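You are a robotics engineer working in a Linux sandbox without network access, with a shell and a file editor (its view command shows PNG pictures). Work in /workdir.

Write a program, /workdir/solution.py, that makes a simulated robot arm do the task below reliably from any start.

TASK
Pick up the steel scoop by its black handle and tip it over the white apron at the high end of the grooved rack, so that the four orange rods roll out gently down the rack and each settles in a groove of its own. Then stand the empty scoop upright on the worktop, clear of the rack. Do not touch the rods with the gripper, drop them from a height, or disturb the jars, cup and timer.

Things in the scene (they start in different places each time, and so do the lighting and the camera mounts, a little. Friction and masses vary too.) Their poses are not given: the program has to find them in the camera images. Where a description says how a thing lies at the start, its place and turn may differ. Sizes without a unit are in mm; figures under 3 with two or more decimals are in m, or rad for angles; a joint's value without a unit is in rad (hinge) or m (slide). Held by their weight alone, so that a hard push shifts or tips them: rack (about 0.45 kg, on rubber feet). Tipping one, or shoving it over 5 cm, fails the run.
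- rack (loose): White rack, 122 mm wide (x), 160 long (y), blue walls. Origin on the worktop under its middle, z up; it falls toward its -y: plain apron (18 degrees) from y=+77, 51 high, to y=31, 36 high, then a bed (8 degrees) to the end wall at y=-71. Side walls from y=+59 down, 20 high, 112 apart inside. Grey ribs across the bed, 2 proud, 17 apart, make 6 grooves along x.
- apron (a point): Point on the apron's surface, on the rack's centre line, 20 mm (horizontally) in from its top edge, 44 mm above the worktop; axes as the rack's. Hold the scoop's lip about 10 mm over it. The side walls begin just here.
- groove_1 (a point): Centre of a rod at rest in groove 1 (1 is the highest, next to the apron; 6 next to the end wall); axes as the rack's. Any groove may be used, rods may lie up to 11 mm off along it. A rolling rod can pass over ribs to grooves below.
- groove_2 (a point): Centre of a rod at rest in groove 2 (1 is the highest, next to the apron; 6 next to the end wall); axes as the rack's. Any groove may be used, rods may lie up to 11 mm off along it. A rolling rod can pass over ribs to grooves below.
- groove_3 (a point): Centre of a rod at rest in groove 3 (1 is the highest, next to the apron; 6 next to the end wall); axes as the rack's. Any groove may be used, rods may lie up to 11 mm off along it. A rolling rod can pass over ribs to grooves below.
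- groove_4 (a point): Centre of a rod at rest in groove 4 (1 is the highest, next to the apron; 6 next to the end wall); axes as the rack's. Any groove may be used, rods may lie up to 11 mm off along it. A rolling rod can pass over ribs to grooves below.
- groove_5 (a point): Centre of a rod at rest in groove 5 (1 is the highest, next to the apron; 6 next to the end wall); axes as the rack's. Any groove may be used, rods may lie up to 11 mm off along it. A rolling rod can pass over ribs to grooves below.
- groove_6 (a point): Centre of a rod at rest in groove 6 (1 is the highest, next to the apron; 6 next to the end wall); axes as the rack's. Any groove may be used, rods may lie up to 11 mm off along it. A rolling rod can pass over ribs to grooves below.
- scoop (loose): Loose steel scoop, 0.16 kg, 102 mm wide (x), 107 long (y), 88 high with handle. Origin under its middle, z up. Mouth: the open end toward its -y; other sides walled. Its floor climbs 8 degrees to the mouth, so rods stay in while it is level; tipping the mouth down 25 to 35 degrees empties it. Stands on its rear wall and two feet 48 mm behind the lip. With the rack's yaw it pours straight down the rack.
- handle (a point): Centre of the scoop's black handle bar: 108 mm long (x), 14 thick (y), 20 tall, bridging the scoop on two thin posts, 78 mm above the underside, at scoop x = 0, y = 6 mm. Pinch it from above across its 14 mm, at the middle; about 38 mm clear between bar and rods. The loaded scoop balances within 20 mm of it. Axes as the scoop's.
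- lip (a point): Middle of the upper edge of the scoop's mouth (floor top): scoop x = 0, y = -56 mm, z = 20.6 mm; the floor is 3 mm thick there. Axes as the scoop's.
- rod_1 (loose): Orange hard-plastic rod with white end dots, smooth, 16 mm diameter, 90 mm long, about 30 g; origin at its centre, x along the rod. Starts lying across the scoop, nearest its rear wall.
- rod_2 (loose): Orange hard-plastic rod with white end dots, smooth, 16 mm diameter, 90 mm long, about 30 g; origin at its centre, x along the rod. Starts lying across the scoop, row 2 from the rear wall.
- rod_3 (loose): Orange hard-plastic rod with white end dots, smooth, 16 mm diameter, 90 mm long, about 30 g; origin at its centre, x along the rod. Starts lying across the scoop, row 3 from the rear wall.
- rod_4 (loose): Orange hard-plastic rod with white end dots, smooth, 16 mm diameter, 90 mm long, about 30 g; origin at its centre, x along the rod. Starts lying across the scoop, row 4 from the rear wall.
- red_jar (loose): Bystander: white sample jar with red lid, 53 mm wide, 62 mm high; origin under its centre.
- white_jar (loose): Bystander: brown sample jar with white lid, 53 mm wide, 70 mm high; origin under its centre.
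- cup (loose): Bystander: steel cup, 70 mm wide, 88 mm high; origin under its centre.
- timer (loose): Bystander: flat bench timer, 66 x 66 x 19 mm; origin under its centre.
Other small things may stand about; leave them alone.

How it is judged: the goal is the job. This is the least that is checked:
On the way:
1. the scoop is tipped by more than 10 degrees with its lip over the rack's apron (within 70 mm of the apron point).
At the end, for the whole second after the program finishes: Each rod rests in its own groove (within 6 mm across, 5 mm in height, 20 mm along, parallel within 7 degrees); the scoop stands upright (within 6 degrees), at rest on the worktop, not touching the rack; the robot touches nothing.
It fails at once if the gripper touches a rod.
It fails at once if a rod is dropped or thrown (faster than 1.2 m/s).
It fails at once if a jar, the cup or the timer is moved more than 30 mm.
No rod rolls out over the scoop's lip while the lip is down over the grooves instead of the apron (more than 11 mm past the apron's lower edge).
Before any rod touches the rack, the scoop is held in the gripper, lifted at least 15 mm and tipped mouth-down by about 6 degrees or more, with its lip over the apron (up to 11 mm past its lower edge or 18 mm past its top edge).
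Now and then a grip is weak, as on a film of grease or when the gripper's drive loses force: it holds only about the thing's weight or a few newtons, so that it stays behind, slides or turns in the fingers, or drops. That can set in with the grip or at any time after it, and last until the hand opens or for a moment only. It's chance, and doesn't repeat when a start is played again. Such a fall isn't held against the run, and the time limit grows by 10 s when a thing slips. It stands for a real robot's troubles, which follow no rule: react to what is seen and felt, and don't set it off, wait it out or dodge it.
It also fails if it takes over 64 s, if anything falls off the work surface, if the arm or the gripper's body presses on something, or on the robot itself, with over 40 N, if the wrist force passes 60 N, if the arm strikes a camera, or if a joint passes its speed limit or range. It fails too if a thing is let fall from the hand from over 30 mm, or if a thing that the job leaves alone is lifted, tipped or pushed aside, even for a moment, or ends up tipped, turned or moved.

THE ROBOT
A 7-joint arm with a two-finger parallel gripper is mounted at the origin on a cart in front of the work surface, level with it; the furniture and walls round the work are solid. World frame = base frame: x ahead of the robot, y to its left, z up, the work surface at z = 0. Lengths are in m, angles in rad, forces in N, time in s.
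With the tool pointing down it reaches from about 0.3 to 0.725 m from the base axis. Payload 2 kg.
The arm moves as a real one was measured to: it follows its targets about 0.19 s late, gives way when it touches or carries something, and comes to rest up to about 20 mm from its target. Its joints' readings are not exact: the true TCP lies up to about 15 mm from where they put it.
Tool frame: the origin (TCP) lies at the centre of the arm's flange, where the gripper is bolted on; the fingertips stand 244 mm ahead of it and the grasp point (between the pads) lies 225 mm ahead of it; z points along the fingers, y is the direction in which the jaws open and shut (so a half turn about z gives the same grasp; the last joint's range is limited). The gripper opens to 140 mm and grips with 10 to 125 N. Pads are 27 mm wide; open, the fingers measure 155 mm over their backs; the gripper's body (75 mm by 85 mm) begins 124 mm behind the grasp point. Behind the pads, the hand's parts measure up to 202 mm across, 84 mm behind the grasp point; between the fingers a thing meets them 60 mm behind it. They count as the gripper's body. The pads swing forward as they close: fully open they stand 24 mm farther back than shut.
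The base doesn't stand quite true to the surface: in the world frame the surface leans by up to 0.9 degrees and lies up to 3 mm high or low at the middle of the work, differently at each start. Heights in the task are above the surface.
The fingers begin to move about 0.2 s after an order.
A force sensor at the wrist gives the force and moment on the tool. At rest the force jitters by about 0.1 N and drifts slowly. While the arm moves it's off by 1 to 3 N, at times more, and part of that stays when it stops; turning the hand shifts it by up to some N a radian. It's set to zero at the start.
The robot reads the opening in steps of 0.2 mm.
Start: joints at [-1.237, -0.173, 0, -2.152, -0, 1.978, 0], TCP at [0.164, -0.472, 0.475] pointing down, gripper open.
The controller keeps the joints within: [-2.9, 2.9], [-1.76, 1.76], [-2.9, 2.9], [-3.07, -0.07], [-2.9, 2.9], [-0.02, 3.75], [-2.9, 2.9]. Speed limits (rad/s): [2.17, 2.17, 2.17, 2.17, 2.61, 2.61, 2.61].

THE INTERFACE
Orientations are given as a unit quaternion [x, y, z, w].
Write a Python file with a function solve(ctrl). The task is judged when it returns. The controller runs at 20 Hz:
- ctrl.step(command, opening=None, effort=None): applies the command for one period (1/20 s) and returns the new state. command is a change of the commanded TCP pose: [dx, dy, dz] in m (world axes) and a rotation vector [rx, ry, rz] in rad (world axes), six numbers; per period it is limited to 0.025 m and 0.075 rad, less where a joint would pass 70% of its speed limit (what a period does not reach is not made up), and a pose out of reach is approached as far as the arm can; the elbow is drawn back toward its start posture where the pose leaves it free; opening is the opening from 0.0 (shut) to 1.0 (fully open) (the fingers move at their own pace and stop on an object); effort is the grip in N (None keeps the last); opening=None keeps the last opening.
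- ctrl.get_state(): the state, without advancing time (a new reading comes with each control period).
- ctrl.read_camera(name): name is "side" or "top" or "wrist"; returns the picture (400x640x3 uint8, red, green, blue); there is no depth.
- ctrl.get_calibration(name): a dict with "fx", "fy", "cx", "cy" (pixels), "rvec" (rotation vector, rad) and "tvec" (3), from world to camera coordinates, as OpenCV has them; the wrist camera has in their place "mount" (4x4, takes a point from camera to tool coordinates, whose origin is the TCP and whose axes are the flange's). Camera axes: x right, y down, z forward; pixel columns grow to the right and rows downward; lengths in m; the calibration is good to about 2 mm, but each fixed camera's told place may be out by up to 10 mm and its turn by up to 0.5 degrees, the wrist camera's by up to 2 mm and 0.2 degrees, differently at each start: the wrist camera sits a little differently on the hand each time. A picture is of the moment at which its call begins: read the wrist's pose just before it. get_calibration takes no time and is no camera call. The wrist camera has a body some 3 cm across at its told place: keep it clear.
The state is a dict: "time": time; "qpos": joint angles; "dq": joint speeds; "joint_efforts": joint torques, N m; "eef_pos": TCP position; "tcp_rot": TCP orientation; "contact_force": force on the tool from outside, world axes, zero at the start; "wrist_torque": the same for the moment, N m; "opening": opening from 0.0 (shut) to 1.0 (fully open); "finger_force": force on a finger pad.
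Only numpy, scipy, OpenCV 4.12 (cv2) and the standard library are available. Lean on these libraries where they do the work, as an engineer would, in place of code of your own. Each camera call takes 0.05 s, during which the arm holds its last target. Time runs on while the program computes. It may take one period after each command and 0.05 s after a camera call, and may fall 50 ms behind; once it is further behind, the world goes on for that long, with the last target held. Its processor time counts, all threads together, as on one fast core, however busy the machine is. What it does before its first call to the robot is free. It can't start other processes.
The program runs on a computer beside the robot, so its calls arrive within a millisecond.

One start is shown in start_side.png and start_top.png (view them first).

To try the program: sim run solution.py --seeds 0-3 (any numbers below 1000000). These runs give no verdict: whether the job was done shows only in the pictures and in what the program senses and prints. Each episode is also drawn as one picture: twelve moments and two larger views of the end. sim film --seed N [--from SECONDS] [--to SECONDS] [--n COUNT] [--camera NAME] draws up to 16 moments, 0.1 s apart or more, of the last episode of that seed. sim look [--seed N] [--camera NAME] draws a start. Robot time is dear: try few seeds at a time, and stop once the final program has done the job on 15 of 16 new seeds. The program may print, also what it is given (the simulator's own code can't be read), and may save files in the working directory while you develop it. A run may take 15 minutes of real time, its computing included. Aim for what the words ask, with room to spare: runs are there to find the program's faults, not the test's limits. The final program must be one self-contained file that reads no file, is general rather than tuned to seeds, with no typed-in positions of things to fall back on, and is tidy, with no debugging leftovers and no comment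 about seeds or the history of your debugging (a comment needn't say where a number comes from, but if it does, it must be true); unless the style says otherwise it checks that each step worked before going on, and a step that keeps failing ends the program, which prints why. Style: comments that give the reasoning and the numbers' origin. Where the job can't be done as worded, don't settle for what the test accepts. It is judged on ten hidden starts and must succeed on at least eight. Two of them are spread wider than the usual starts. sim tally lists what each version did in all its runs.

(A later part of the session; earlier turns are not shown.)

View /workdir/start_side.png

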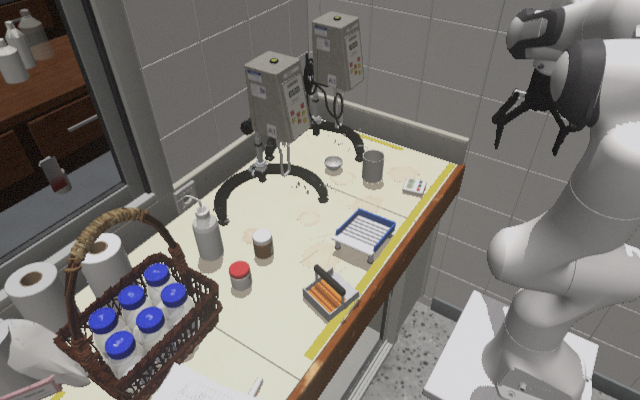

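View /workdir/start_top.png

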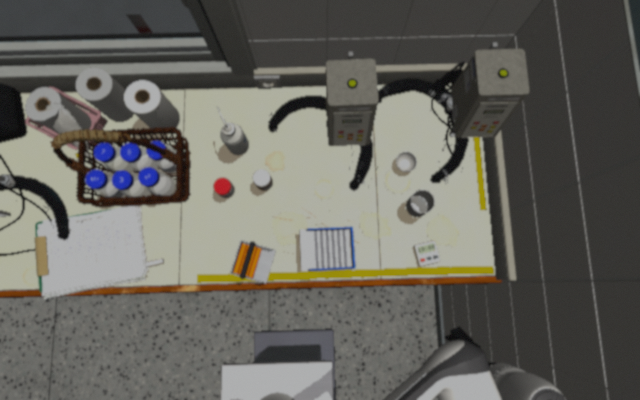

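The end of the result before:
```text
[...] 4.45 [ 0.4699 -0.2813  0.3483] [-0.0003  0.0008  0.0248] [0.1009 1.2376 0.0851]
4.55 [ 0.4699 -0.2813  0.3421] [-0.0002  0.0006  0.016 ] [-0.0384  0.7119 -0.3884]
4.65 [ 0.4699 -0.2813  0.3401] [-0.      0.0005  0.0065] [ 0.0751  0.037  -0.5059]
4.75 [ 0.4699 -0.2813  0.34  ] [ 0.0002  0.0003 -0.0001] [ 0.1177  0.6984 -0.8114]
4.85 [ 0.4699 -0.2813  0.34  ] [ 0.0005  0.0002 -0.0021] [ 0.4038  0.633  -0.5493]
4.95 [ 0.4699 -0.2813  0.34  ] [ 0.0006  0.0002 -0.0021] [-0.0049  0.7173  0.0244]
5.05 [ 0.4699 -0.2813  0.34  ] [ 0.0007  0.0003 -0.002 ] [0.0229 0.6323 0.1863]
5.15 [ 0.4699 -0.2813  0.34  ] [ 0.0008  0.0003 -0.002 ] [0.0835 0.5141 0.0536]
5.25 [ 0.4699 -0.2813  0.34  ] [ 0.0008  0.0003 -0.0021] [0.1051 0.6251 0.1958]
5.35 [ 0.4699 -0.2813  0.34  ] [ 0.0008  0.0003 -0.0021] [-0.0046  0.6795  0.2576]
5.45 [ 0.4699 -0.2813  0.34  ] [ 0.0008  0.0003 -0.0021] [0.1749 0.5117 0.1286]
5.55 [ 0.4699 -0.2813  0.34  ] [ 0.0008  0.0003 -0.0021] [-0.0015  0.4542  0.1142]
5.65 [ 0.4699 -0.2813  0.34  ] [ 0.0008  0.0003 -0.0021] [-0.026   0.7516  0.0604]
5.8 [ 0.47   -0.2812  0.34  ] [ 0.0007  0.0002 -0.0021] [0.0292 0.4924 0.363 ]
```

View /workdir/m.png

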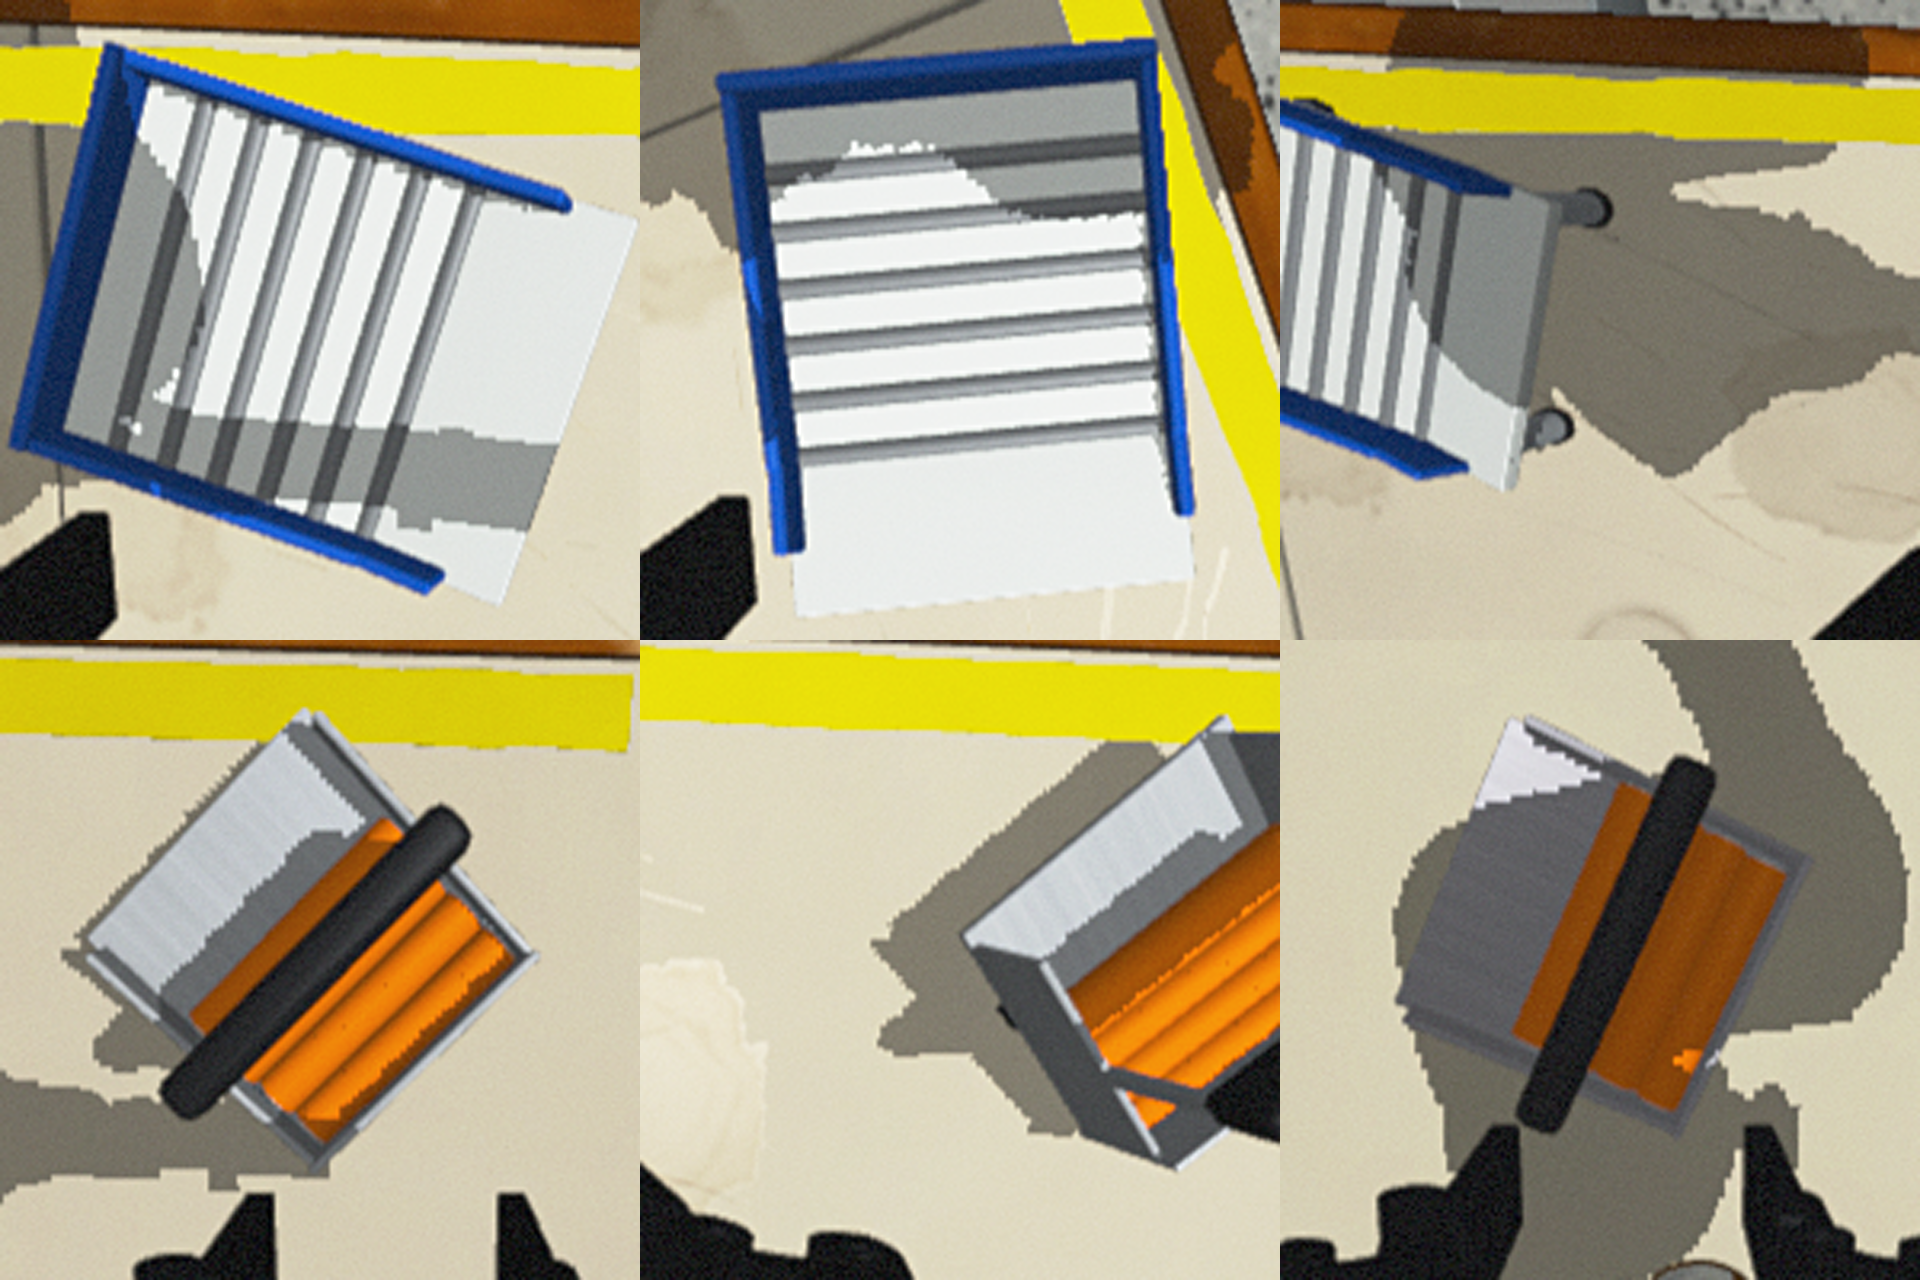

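```bash
cd /workdir; cat > dev/fit0.py <<'E'
import numpy as np, cv2, pickle, time
from scipy.spatial.transform import Rotation as Rot
from scipy.optimize import least_squares
np.set_printoptions(precision=2,suppress=True,linewidth=170)
def T(p,R):
    M=np.eye(4);M[:3,:3]=R.as_matrix();M[:3,3]=p;return M
def slab(x0,x1,y0,z0,ang,s0,s1,h0,h1):
    c,s=np.cos(np.radians(ang)),np.sin(np.radians(ang))
    return np.array([[x,y0+a*c-h*s,z0+a*s+h*c] for x in(x0,x1) for a in(s0,s1) for h in(h0,h1)])/1000
def rack(g):
    xo,H,lo,sa,se,He,so=g
    P=[]
    for sg in(1,-1):
        P+= [slab(sg*56,sg*xo,31,36,8,-so,0,lo,H),slab(sg*56,sg*xo,31,36,18,0,sa,lo,H)]
    return P+[slab(-xo,xo,31,36,8,-so,-se,lo,He)]
def bar(g):
    L,W,H,r,re=g
    V=[]
    for e in np.linspace(0,np.pi/2,4):
      for sx in(1,-1):
        for a in np.arange(16)*np.pi/8+np.pi/16:
            k=re*(1-np.cos(e))
            V.append([sx*(L/2-re+re*np.sin(e)),6+np.sign(np.cos(a))*(W/2-r)+(r-k)*np.cos(a),78+np.sign(np.sin(a))*(H/2-r)+(r-k)*np.sin(a)])
    return [np.array(V)/1000]
def proj(c,M,V):
    X=V@M[:3,:3].T+M[:3,3]; return X[:,:2]/X[:,2:]*c['fx']+[c['cx'],c['cy']]
def sdf(c,M,parts,pts):
    out=[]
    for V in parts:
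        uv=proj(c,M,V); h=uv[cv2.convexHull(uv.astype(np.float32),returnPoints=False)[:,0]]
        e=np.roll(h,-1,0)-h; n=np.c_[e[:,1],-e[:,0]]/np.maximum(np.hypot(*e.T),1e-9)[:,None]
        out.append((pts@n.T-(n*h).sum(1)).max(1))
    return np.min(out,0)
def edges(m):
    m=m>0
    v,u=np.nonzero(m[:,1:]!=m[:,:-1]); v2,u2=np.nonzero(m[1:]!=m[:-1])
    return np.r_[np.c_[u+.5,v],np.c_[u2,v2+.5]]
def near(m,uv,amin=150):
    n,l,st,ce=cv2.connectedComponentsWithStats(m)
    k=min([i for i in range(1,n) if st[i,4]>amin],key=lambda i:np.linalg.norm(ce[i]-uv)); return (l==k).astype(np.uint8)
def run(views,model,g0,maskf,name,free):
    Vs=[]
    for f,k,p,yaw in views:
        D,shots,_=pickle.load(open(f'data/p1_{f}.pkl','rb')); c=D['wrist'][1]; s,im=shots[k]
        C=np.linalg.inv(T(s['eef_pos'],Rot.from_quat(s['tcp_rot']))@c['mount'])
        m=near(maskf(im),proj(c,C@T(p,Rot.from_euler('z',yaw)),np.vstack(model(g0))).mean(0)); pts=edges(m)
        pose=lambda x:T(x[:3]/1000,Rot.from_euler('xyz',x[3:6],degrees=True))
        x=np.r_[np.array(p)*1000,0,0,np.degrees(yaw)]
        for fs in(10,1):
            x=least_squares(lambda x:np.r_[sdf(c,C@pose(x),model(g0),pts),x[3:5]*5,x[2]*.3],x,loss='soft_l1',f_scale=fs).x
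        Vs.append((c,C,pts,x,im))
    def res(z):
        g=np.array(g0,float); g[free]=z[:len(free)]; X=z[len(free)+1:].reshape(-1,6); P=model(g)
        return np.concatenate([np.r_[sdf(c,C@pose(x),P,pts)-z[len(free)],x[3:5]*(.3 if name=='rack' else 5)] for (c,C,pts,_,_),x in zip(Vs,X)])
    r=least_squares(res,np.r_[np.array(g0)[free],0,np.concatenate([v[3] for v in Vs])],loss='soft_l1',f_scale=.5,max_nfev=40)
    z=r.x; g=np.array(g0,float); g[free]=z[:len(free)];print(g,z[len(free)],np.median(abs(r.fun)),r.fun.std()); X=z[len(free)+1:].reshape(-1,6); print(X)
    out=[]
    for (c,C,pts,_,im),x in zip(Vs,X):
        o=np.maximum(pts.mean(0).astype(int)-100,0); I=cv2.resize(im[o[1]:o[1]+200,o[0]:o[0]+200,::-1],None,fx=3,fy=3,interpolation=cv2.INTER_NEAREST)
        for V in model(g): cv2.polylines(I,[cv2.convexHull(((proj(c,C@pose(x),V)-o+.5)*3-.5).round().astype(np.int32))],True,(0,0,255))
        out.append(I)
    out+=[out[0]*0]*6
    cv2.imwrite(name+'.png',np.vstack([np.hstack(out[:3]),np.hstack(out[3:6])]))
if __name__=='__main__':
  blue=lambda im:cv2.inRange(cv2.cvtColor(im,cv2.COLOR_RGB2HSV),(100,120,35),(125,255,255))
  run([(5003,k,[.47,-.27,0],-.25) for k in(0,2,3)]+[(5380,k,[.555,-.32,0],.05) for k in(0,2,3)],rack,[61,20,0,29.4,103,20,108],blue,'rack',[1,2,3,4,5,6])
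  black=lambda im:cv2.morphologyEx((im.max(2)<52).astype(np.uint8),cv2.MORPH_OPEN,np.ones((5,5)))
  run([(5003,k,[.5,.135,0],-.75) for k in(6,7)]+[(5380,k,[.535,.135,0],-.45) for k in(4,5,8)],bar,[108,14,20,6,4],black,'bar',[3,4])
E
python3 dev/fit0.py
```

View /workdir/rack.png

View /workdir/bar.png

```text
[ 61.    14.27  -2.49  26.79 104.65  17.12 110.62] -0.5671332160102703 0.23056890636036087 0.36349250054491566
[[ 483.3  -229.73    6.06   -0.28   -2.61  -17.68]
 [ 483.19 -225.56    8.5    -0.01   -1.13  -17.45]
 [ 480.66 -222.64    8.69   -0.38   -0.97  -17.28]
 [ 563.57 -289.26    7.27   -0.46   -1.93    2.17]
 [ 563.74 -286.26    8.78   -1.24   -1.35    2.38]
 [ 562.62 -284.3     9.25   -1.82   -1.51    2.36]]
[108.    14.    20.     7.55   4.01] -0.232126899184679 13.994259990479934 25.377731047815377
[[ 513.1    90.08 -123.39    0.01   -0.02  -42.44]
 [ 524.74   33.87 -189.79   -0.     -0.    -60.29]
 [ 545.66  132.72    3.81    0.02   -0.01  -24.74]
 [ 544.41  134.33    5.41   -0.01   -0.01  -24.84]
 [ 529.62  102.29  232.41   -0.      1.7   -15.62]]
Traceback (most recent call last):
  File "/workdir/dev/fit0.py", line 68, in <module>
    run([(5003,k,[.5,.135,0],-.75) for k in(6,7)]+[(5380,k,[.535,.135,0],-.45) for k in(4,5,8)],bar,[108,14,20,6,4],black,'bar',[3,4])
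    ~~~^^^^^^^^^^^^^^^^^^^^^^^^^^^^^^^^^^^^^^^^^^^^^^^^^^^^^^^^^^^^^^^^^^^^^^^^^^^^^^^^^^^^^^^^^^^^^^^^^^^^^^^^^^^^^^^^^^^^^^^^^^^^^^^
  File "/workdir/dev/fit0.py", line 63, in run
    cv2.imwrite(name+'.png',np.vstack([np.hstack(out[:3]),np.hstack(out[3:6])]))
                                                          ~~~~~~~~~^^^^^^^^^^
ValueError: all the input array dimensions except for the concatenation axis must match exactly, but along dimension 0, the array at index 0 has size 600 and the array at index 1 has size 564
```

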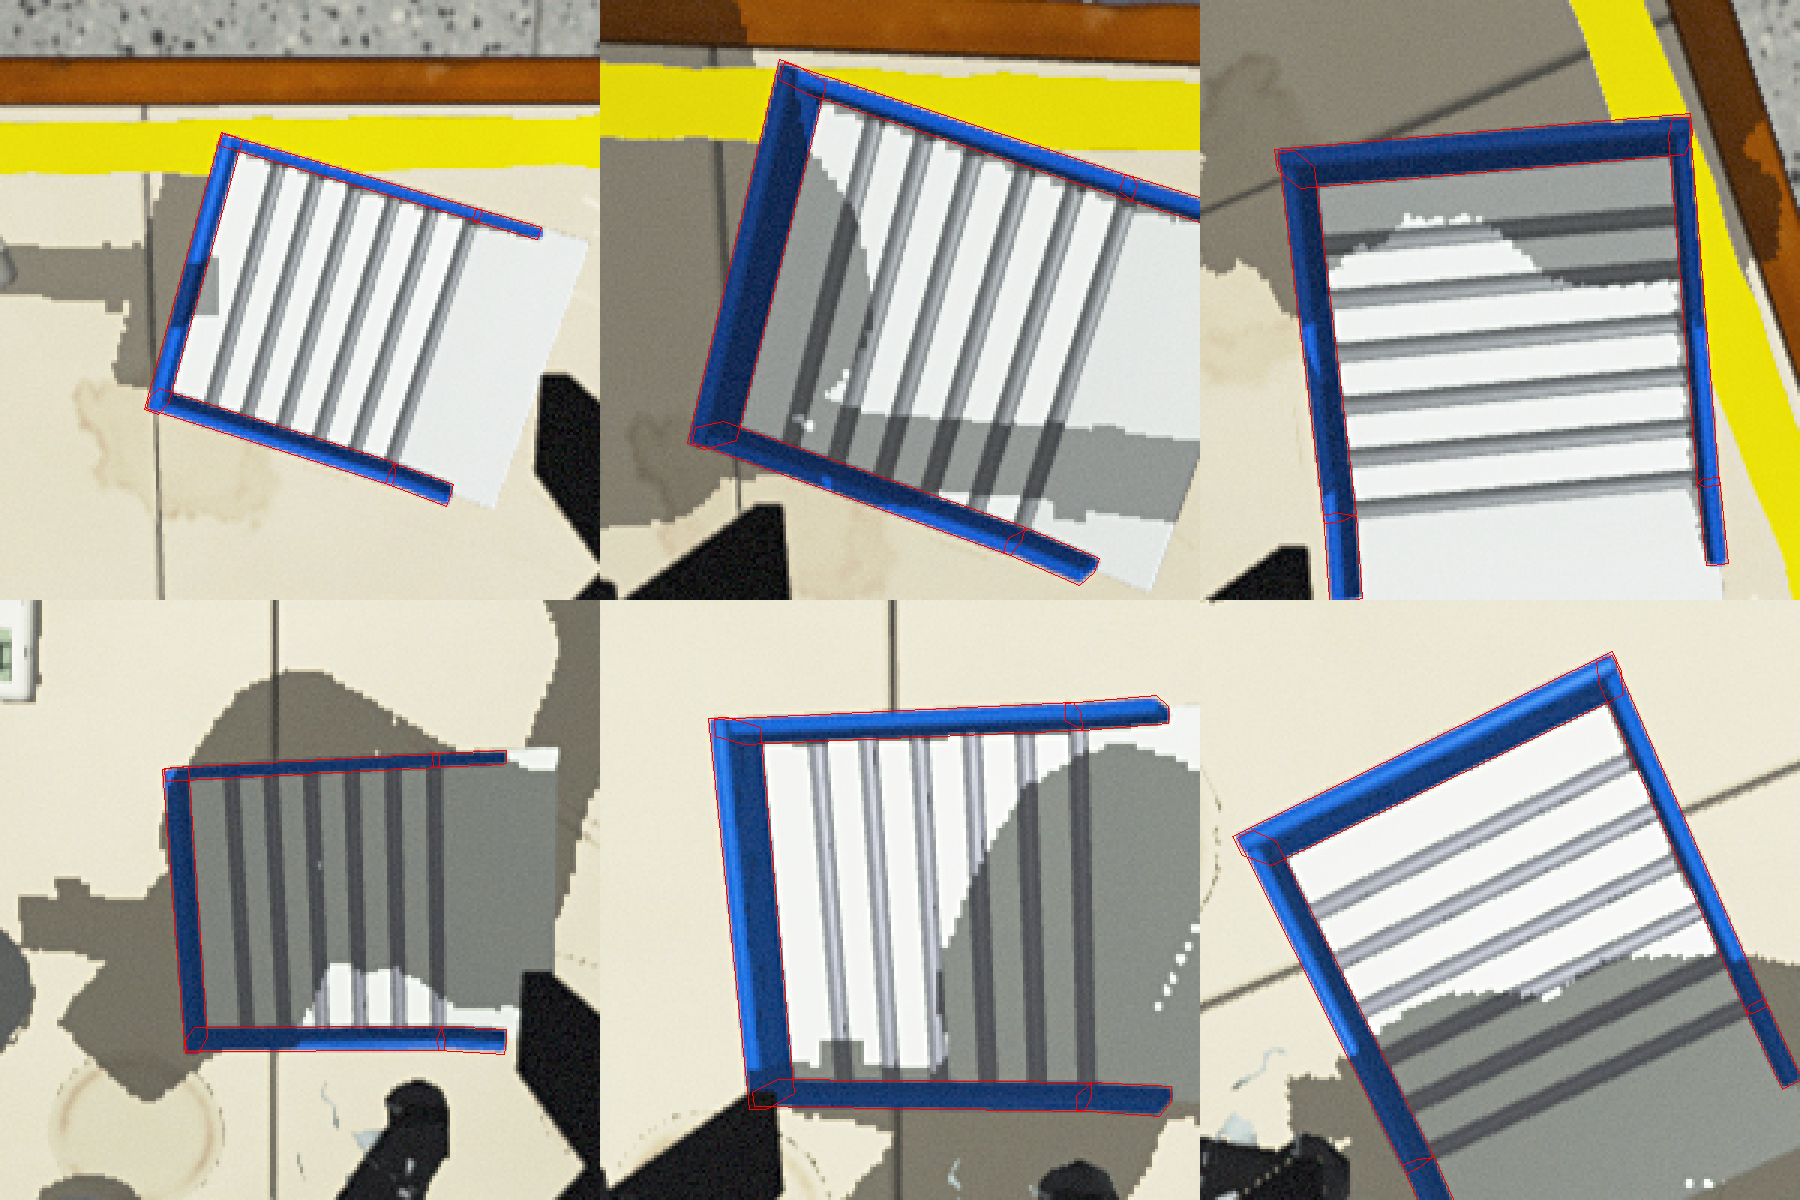

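```text
The path /workdir/bar.png does not exist. Please provide a valid path.
```

```bash
cd /workdir; python3 -c "
import cv2,numpy as np,pickle
np.set_printoptions(linewidth=250)
out=[]
for f,k,x,y in [(5003,6,190,40),(5003,8,220,80),(5380,6,200,60),(5003,7,200,120),(5380,8,220,100),(5003,5,200,100)]:
    D,shots,log=pickle.load(open(f'data/p1_{f}.pkl','rb'))
    v=shots[k][1][y:y+200,x:x+200].max(2)
    out.append(cv2.resize(cv2.applyColorMap(np.clip(v*2.,0,255).astype(np.uint8),cv2.COLORMAP_TURBO),None,fx=3,fy=3,interpolation=0))
cv2.imwrite('m.png',np.vstack([np.hstack(out[:3]),np.hstack(out[3:])]))
D,shots,log=pickle.load(open(f'data/p1_5003.pkl','rb'))
print(shots[6][1][104,305:345].T); print(shots[6][1][176,230:270].T)
"
```

View /workdir/m.png

```text
[[141 147 145 147 152 153 141  95  40  10  16  29  41  35  43  46  54  52  54  57  65  60  65  72  68  66  63  53  39  32  43 139 215 214 214 214 215 214 213 214]
 [ 73  76  75  72  82  81  73  50  22  12  17  33  38  36  44  49  54  55  57  58  65  64  66  75  70  66  63  51  44  33  43 132 205 204 203 204 208 203 202 205]
 [ 10  10  10  10  10   9  21   5  19  26  29  42  49  39  48  49  58  58  63  60  70  66  69  76  74  66  66  54  45  39  42 115 179 180 178 180 184 180 176 180]]
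[[218 218 214 214 217 212 214 213 216 221 219 180  94  31  23  38  33  39  27  29  38  38  40  39  37  37  39  46  38  37  45  34  34  33  16  63 178 246 240 226]
 [210 206 208 208 208 204 209 204 207 214 211 172  91  34  20  36  36  35  37  36  40  36  39  40  39  37  40  49  33  37  40  33  36  35  23  49 113 125 122 107]
 [183 182 179 183 182 178 181 177 182 188 185 151  80  31  27  38  38  38  37  40  44  42  36  44  42  40  45  45  31  43  43  36  38  33  24  48  69   0   4   7]]
```

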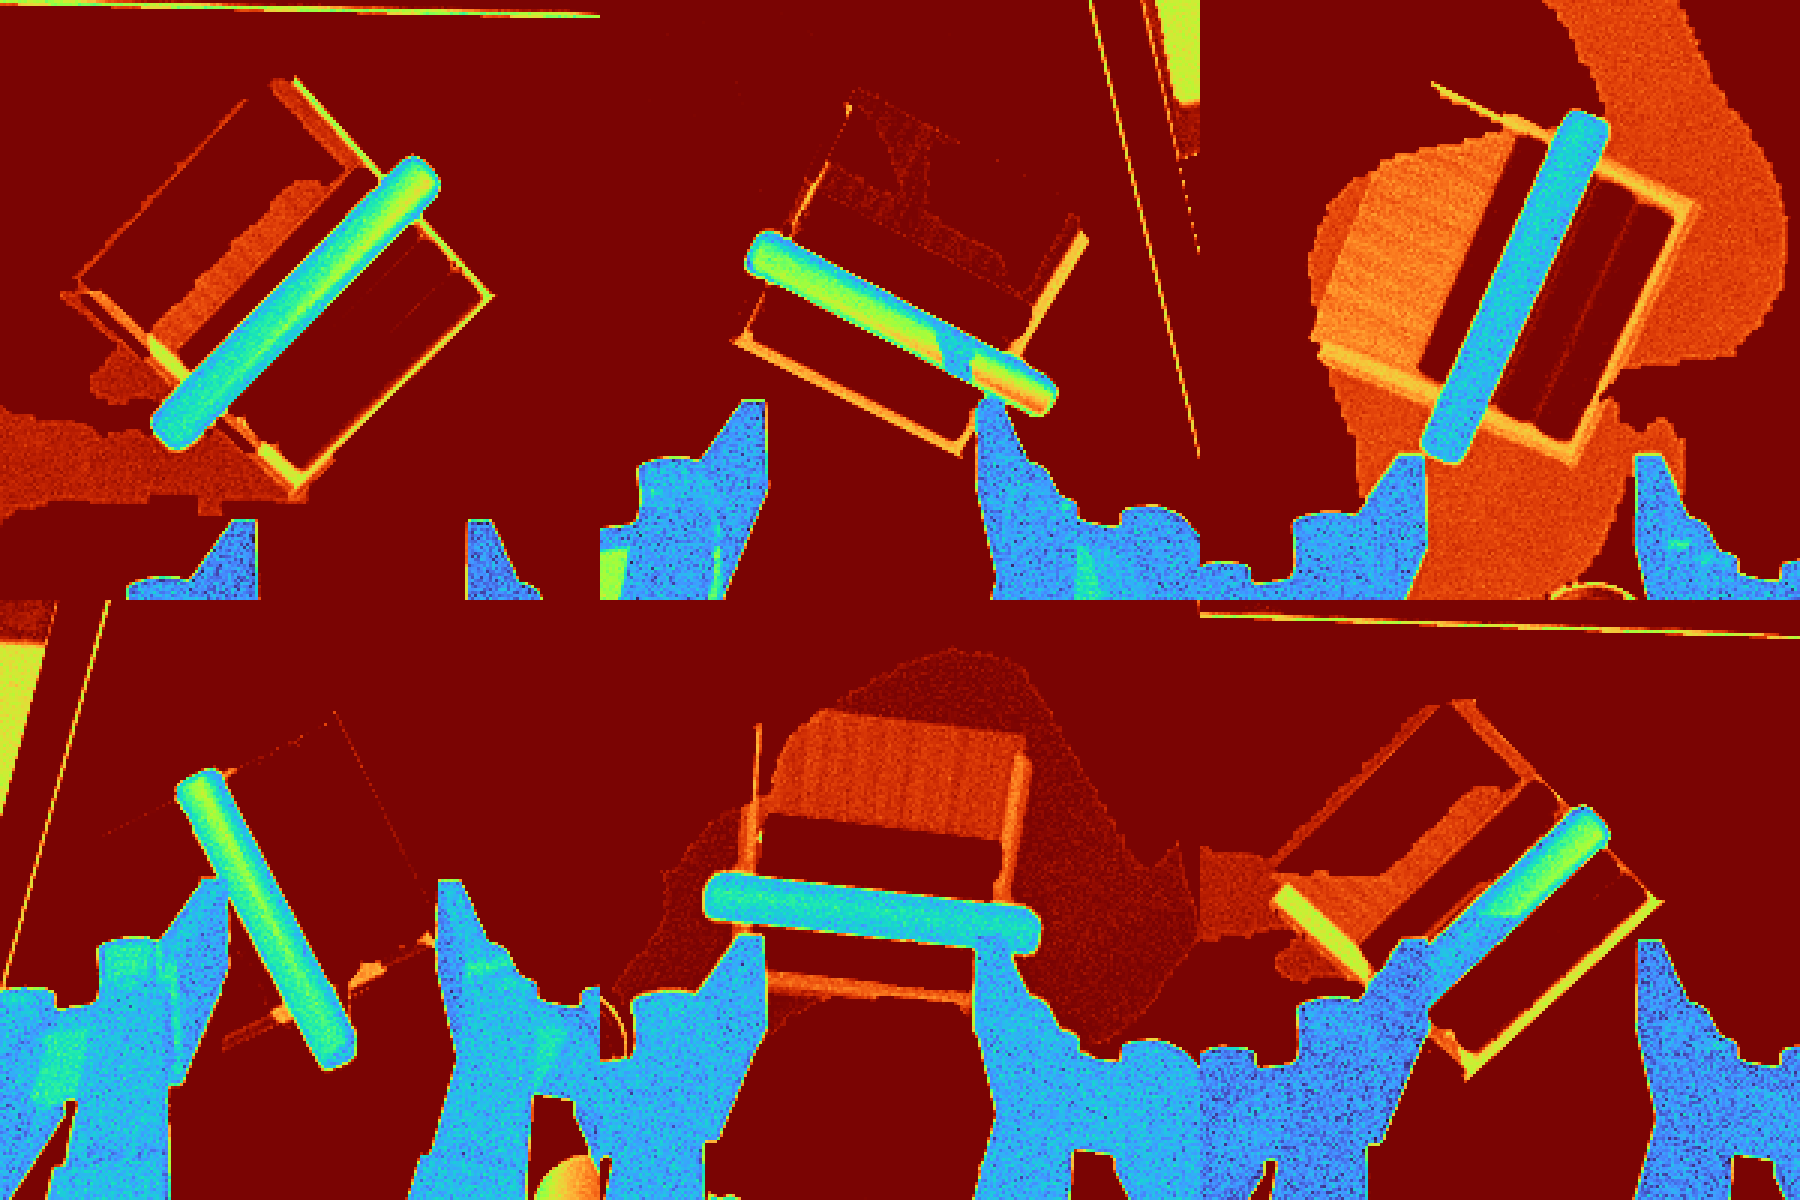

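```bash
cd /workdir; cat > dev/vis.py <<'E'
import cv2
import numpy as np
from scipy.optimize import least_squares
from scipy.spatial.transform import Rotation as Rot
MM = 1e-3
def frame(p=(0,0,0), rotvec=(0,0,0)):
    T = np.eye(4); T[:3,:3] = cv2.Rodrigues(np.array(rotvec, float))[0]; T[:3,3] = p; return T
def apply(T, P): return np.asarray(P) @ T[:3,:3].T + T[:3,3]
class View:
    def __init__(s, im, cal, cam):
        s.im=im; s.f=np.array([cal['fx'],cal['fy']]); s.c=np.array([cal['cx'],cal['cy']]); s.cam=cam; s.inv=np.linalg.inv(cam)
        f=im.astype(np.float32); r,g,b=cv2.split(f)
        s.ch=dict(dark=-np.sqrt(cv2.max(cv2.max(r,g),b)+10)/8, blue=np.clip((b-r)/(b+r+20),.1,.5)*2.5, rgb=np.sqrt(f+10)/8)
    def project(s,T,P):
        X=apply(s.inv@T,P); return X[:,:2]/X[:,2:]*s.f+s.c
def outline(view,T,parts,step=2.5):
    hulls=[]
    for V,_ in parts:
        uv=view.project(T,V); i=cv2.convexHull(uv.astype(np.float32),returnPoints=False)[:,0]
        e=np.roll(uv[i],-1,0)-uv[i]; L=np.maximum(np.hypot(*e.T),1e-9)
        hulls.append((V[i],uv[i],np.c_[e[:,1],-e[:,0]]/L[:,None],L))
    out=[]
    for k,(V,uv,n,L) in enumerate(hulls):
        arc=np.r_[0,np.cumsum(L)]; s=np.arange(step/2,arc[-1],step); j=np.searchsorted(arc,s)-1
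        P=V[j]+((s-arc[j])/L[j])[:,None]*(np.roll(V,-1,0)-V)[j]; q=view.project(T,P); keep=np.ones(len(P),bool)
        for m,(_,uv2,n2,_) in enumerate(hulls):
            if m!=k and (parts[m][1]==parts[k][1] or m<k): keep&=((q+n[j])@n2.T-(n2*uv2).sum(1)).max(1)>0.3
        out.append((P[keep],q[keep],n[j][keep],parts[k][1]))
    return out
def search(view,q,n,ch,reach):
    s=np.arange(-reach-1,reach+1.01,.5); xy=(q[:,None]+s[None,:,None]*n[:,None]).astype(np.float32)
    p=cv2.remap(view.ch[ch],xy[...,0],xy[...,1],cv2.INTER_LINEAR,borderMode=cv2.BORDER_REPLICATE)
    g=p[:,:-2]-p[:,2:]
    if g.ndim==3: g=np.linalg.norm(g,axis=2)
    s=s[1:-1]; k=np.argmax((g*np.exp(-.5*(s/reach)**2))[:,1:-1],1)+1; r=np.arange(len(q))
    a,b,c=g[r,k-1],g[r,k],g[r,k+1]
    d=s[k]+.5*np.clip(.5*(a-c)/np.minimum(a-2*b+c,-1e-6),-1,1)
    return d,b
def track(view,T0,parts,sig,reaches=(8,5,3,2),dbg=None):
    x=np.zeros(6); pose=lambda x:T0@frame(x[:3]*MM,np.radians(x[3:]))
    for reach in reaches:
        P,Q,N,W=[],[],[],[]
        for p,q,n,ch in outline(view,pose(x),parts):
            if not len(p): continue
            d,b=search(view,q,n,ch,reach); P.append(p);Q.append(q+d[:,None]*n);N.append(n);W.append(b>.07)
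        P,Q,N,W=map(np.concatenate,(P,Q,N,W))
        err=lambda x:((view.project(pose(x),P)-Q)*N).sum(1)
        fs=reach/4
        x=least_squares(lambda x:np.r_[np.arcsinh(err(x)[W]/fs)*fs,2*x/sig],x,loss='cauchy',f_scale=fs*1.5,max_nfev=10).x
    ok=W&(abs(err(x))<1)
    if dbg is not None: dbg[:]=P,Q,N,ok
    return pose(x),ok.mean()
E
cat > dev/fit1.py <<'E'
import sys; sys.path.insert(0,'dev')
from vis import *
import pickle
from fit0 import slab,bar,T as TT
np.set_printoptions(precision=2,suppress=True,linewidth=170)
def tray(g):
    H,Hr,yf,yr=g
    return np.array([[x,y,z] for x in(51,-51) for y,z in[(-56,17.6),(-56,20.6),(yf,H),(yr,Hr),(51,0),(48,0)]])/1000
def rackp(g):
    H,sa,se,He,so,ch=g; P=[]
    def wall(x0,x1,ang,s0,s1,H):
        sg=np.sign(x1-x0)
        return np.vstack([slab(x0,x1,31,36,ang,s0,s1,0,H-ch),slab(x0+sg*ch,x1-sg*ch,31,36,ang,s0+ch,s1-ch,H,H)[::2]])
    for sg in(1,-1): P+=[wall(sg*56,sg*61,8,-so,3,H),wall(sg*56,sg*61,18,0,sa,H)]
    return [(p,'blue') for p in P+[wall(-61,61,8,-so,-se,He)]]
def run(views,model,g,sig,name):
    Vs=[];g=np.array(g,float)
    for f,k,p,yaw in views:
        D,shots,_=pickle.load(open(f'data/p1_{f}.pkl','rb')); c=D['wrist'][1]; s,im=shots[k]
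        Vs.append([View(im,c,TT(s['eef_pos'],Rot.from_quat(s['tcp_rot']))@c['mount']),frame(np.array(p)*MM,[0,0,np.radians(yaw)])])
    from fit0 import sdf
    for it in range(5):
        E=[]
        for v in Vs:
            d=[]; T0=frame(v[1][:3,3],[0,0,np.arctan2(v[1][1,0],v[1][0,0])])
            v[1],sc=track(v[0],T0,model(g),np.array(sig),dbg=d,reaches=(12,8,5,3,2)); E.append(d)
            if it==4: print(v[1][:3,3]*1000,Rot.from_matrix(v[1][:3,:3]).as_euler('xyz',degrees=True),round(sc,2))
        def res(z):
            parts=[p for p,_ in model(z[:len(g)])]; X=z[len(g):].reshape(-1,6)
            return np.concatenate([np.r_[sdf(dict(fx=v.f[0],cx=v.c[0],cy=v.c[1]),v.inv@T@frame(x[:3]*MM,np.radians(x[3:])),parts,d[1][d[3]]),x*[.1,.1,.1,3,3,.1]] for (v,T),d,x in zip(Vs,E,X)]+[(z[:len(g)]-g)*.3])
        g=least_squares(res,np.r_[g,np.zeros(6*len(Vs))],loss='soft_l1',f_scale=.5,max_nfev=10).x[:len(g)]; print(g)
    out=[]
    for (v,T),d in zip(Vs,E):
        o=np.clip(d[1].mean(0).astype(int)-100,0,[440,200]); I=cv2.resize(v.im[o[1]:o[1]+200,o[0]:o[0]+200,::-1],None,fx=3,fy=3,interpolation=cv2.INTER_CUBIC)
        for V,_ in model(g): cv2.polylines(I,[cv2.convexHull(((v.project(T,V)-o+.5)*3-.5).round().astype(np.int32))],True,(0,0,255))
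        for q,k in zip(d[1],d[3]): cv2.circle(I,tuple(((q-o+.5)*3-.5).round().astype(int).tolist()),1,(0,255,0) if k else (255,0,255),-1)
        out.append(I)
    out+=[out[0]*0]*6
    cv2.imwrite(name+'.png',np.vstack([np.hstack(out[:3]),np.hstack(out[3:6])]))
run([(5003,k,[482,-225,5],-17.5) for k in(0,2,3)]+[(5380,k,[563,-286,5],2) for k in(0,2,3)],rackp,[19,29,103,20,108,1.5],[30,30,30,2,2,20],'rack')
run([(5003,k,[515,138,4],-43) for k in(6,7,8,2)]+[(5380,k,[545,134,4],-25) for k in(6,8)],lambda g:[(bar([108,14,20,*g[:2]])[0],'dark'),(tray(g[2:]),'rgb')],[6,4,42,30,-54,52],[30,30,10,1,1,20],'bar')
E
python3 dev/fit1.py
```

View /workdir/bar.png

```text
[ 15.48  26.85 104.23  19.96 109.85   4.42]
[ 14.2   26.8  104.06  20.05 109.53   4.43]
[ 14.08  26.68 104.05  20.06 109.4    4.45]
[ 14.07  26.57 104.06  20.08 109.33   4.45]
[ 483.65 -230.67    4.85] [ -0.03  -3.52 -17.72] 0.99
[ 483.   -225.27    8.91] [  0.05  -0.84 -17.42] 0.98
[ 480.15 -222.88    9.4 ] [ -0.22  -0.53 -17.29] 0.99
[ 564.71 -289.88    5.53] [-0.09 -3.5   2.2 ] 0.98
[ 563.61 -285.93    9.32] [-1.32 -1.3   2.38] 0.98
[ 562.33 -284.53    9.73] [-1.38 -1.26  2.37] 0.99
[ 14.04  26.56 104.08  20.08 109.31   4.45]
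[  9.24  -1.49  56.57  20.36 -55.16  36.47]
[ 12.02  -2.65  60.94   4.62 -57.6   41.05]
[  9.83  -3.07  61.64   4.62 -58.03  41.05]
[ 11.32  -3.91  62.42   4.62 -59.83  41.05]
[497.67 128.41 -33.41] [  4.13  -3.31 -46.01] 0.62
[519.53 135.38 -63.48] [ -3.44  -0.24 -46.17] 0.57
[506.87 150.46 -54.75] [ -7.83   0.11 -45.82] 0.71
[507.7  117.93  27.42] [ -0.04  -0.07 -44.3 ] 0.25
[552.32 136.64 -43.1 ] [  2.4   -5.63 -25.02] 0.64
[551.58 153.91 -48.49] [  3.35   1.15 -24.25] 0.53
[ 12.29  -5.16  64.39   4.62 -62.47  41.05]
```

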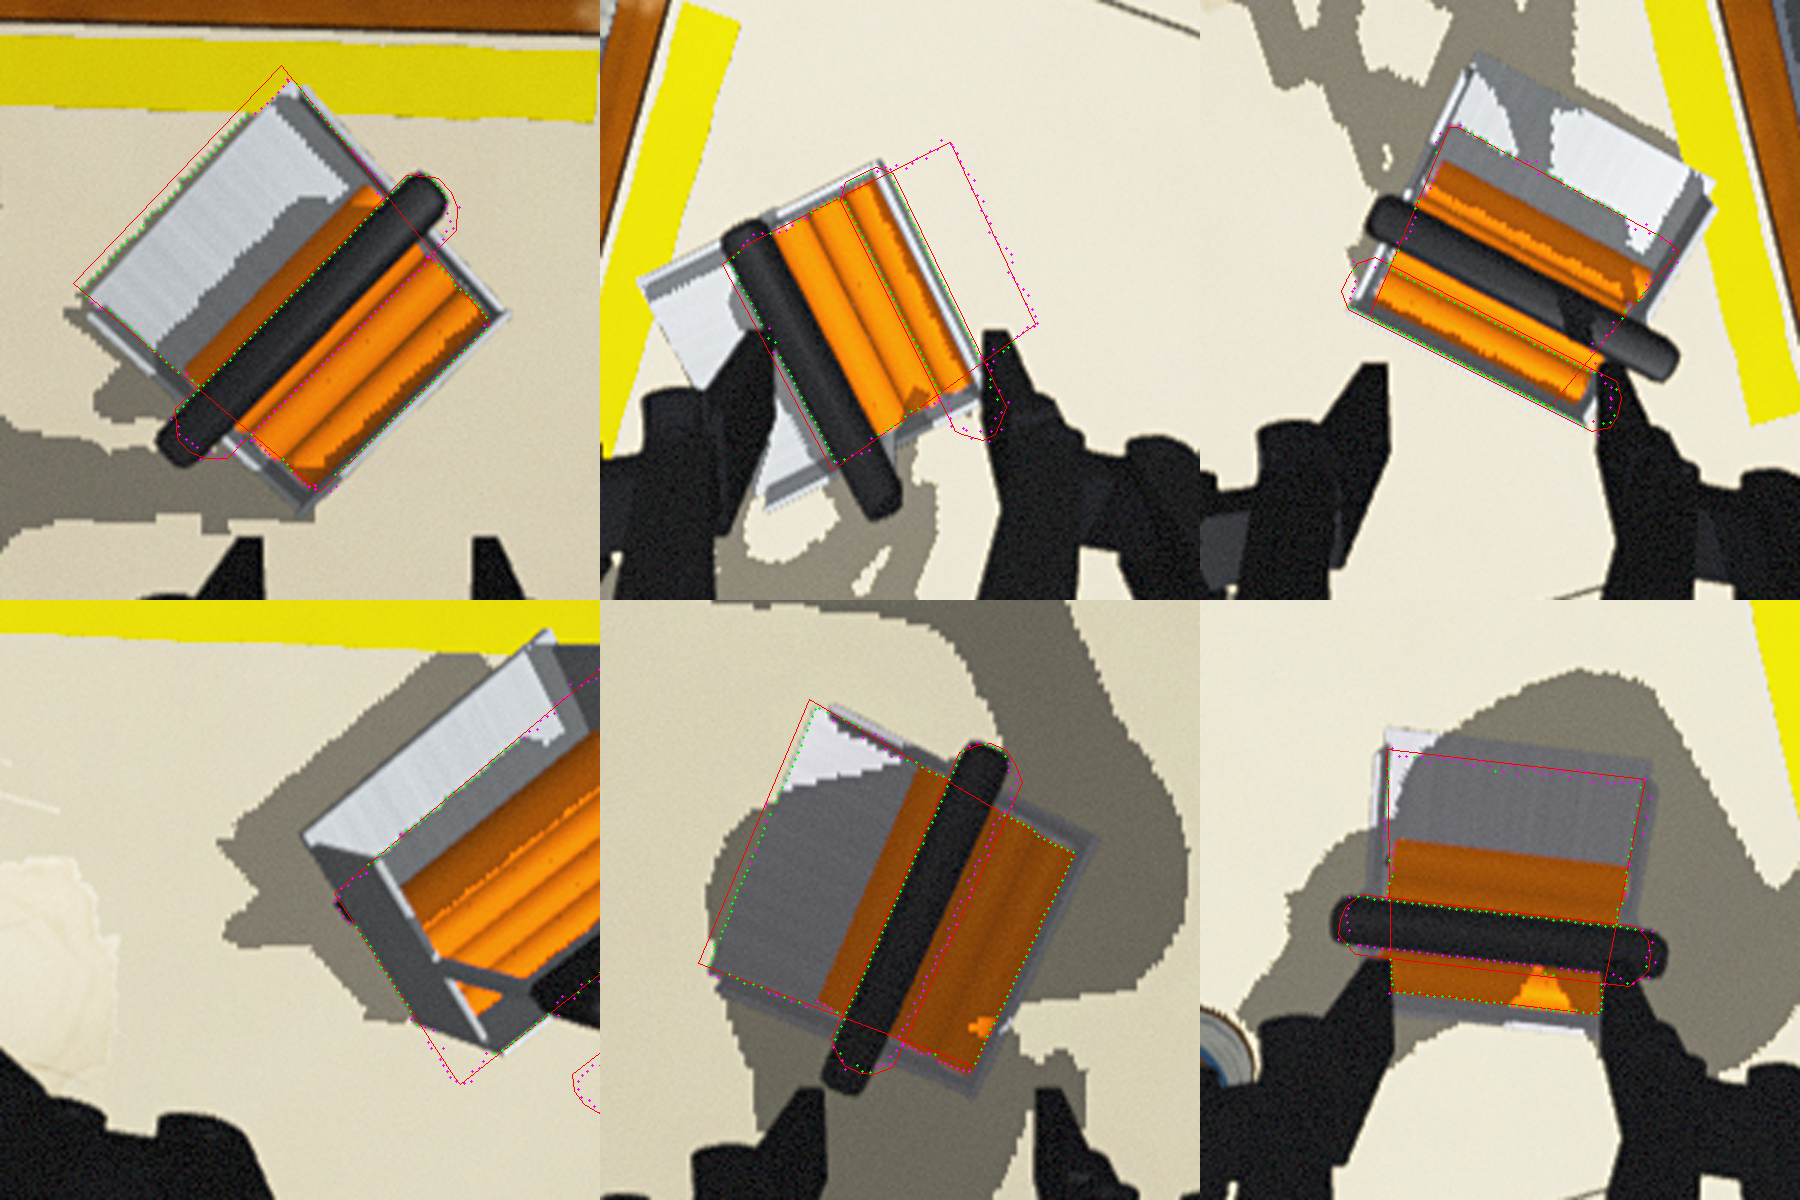

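```bash
cd /workdir; sed -i '/^run(/d' dev/fit1.py; cat > dev/fit2.py <<'E'
exec(open('dev/fit1.py').read())
V=[(5003,6,[515,138,4],-43),(5003,7,[513,125,4],-43),(5003,8,[513,130,4],-43),(5003,5,[515,135,4],-43),(5380,6,[545,134,4],-25),(5380,8,[545,134,4],-25)]
import vis
dummy=lambda g:[(bar([108,14,20,*g[:2]])[0],'dark')]
src=open('dev/fit1.py').read().replace("for V,_ in model(g): cv2.poly","for V,_ in model(g)+[(tray([42,30,-54,52])[:6],0),(tray([42,30,-54,52])[6:],0)]: cv2.poly")
exec(src)
run(V,dummy,[6,4],[30,30,30,.3,.3,20],'bar')
E
python3 dev/fit2.py
```

View /workdir/bar.png

```text
[6.24 3.91]
[6.66 3.87]
[6.73 4.  ]
[6.65 3.94]
[520.26 139.99   9.28] [ -0.     0.   -46.09] 0.71
[  396.25   -75.19 -1442.95] [ -0.     0.   -48.04] 0.94
[517.07 126.86  23.25] [  0.    -0.   -45.87] 0.64
[508.42 137.91  23.08] [  0.01  -0.   -45.81] 0.74
[544.1  134.69   4.25] [  0.    -0.   -24.98] 1.0
[543.33 137.24   4.5 ] [  0.   -0.  -24.5] 0.98
[6.86 3.77]
```

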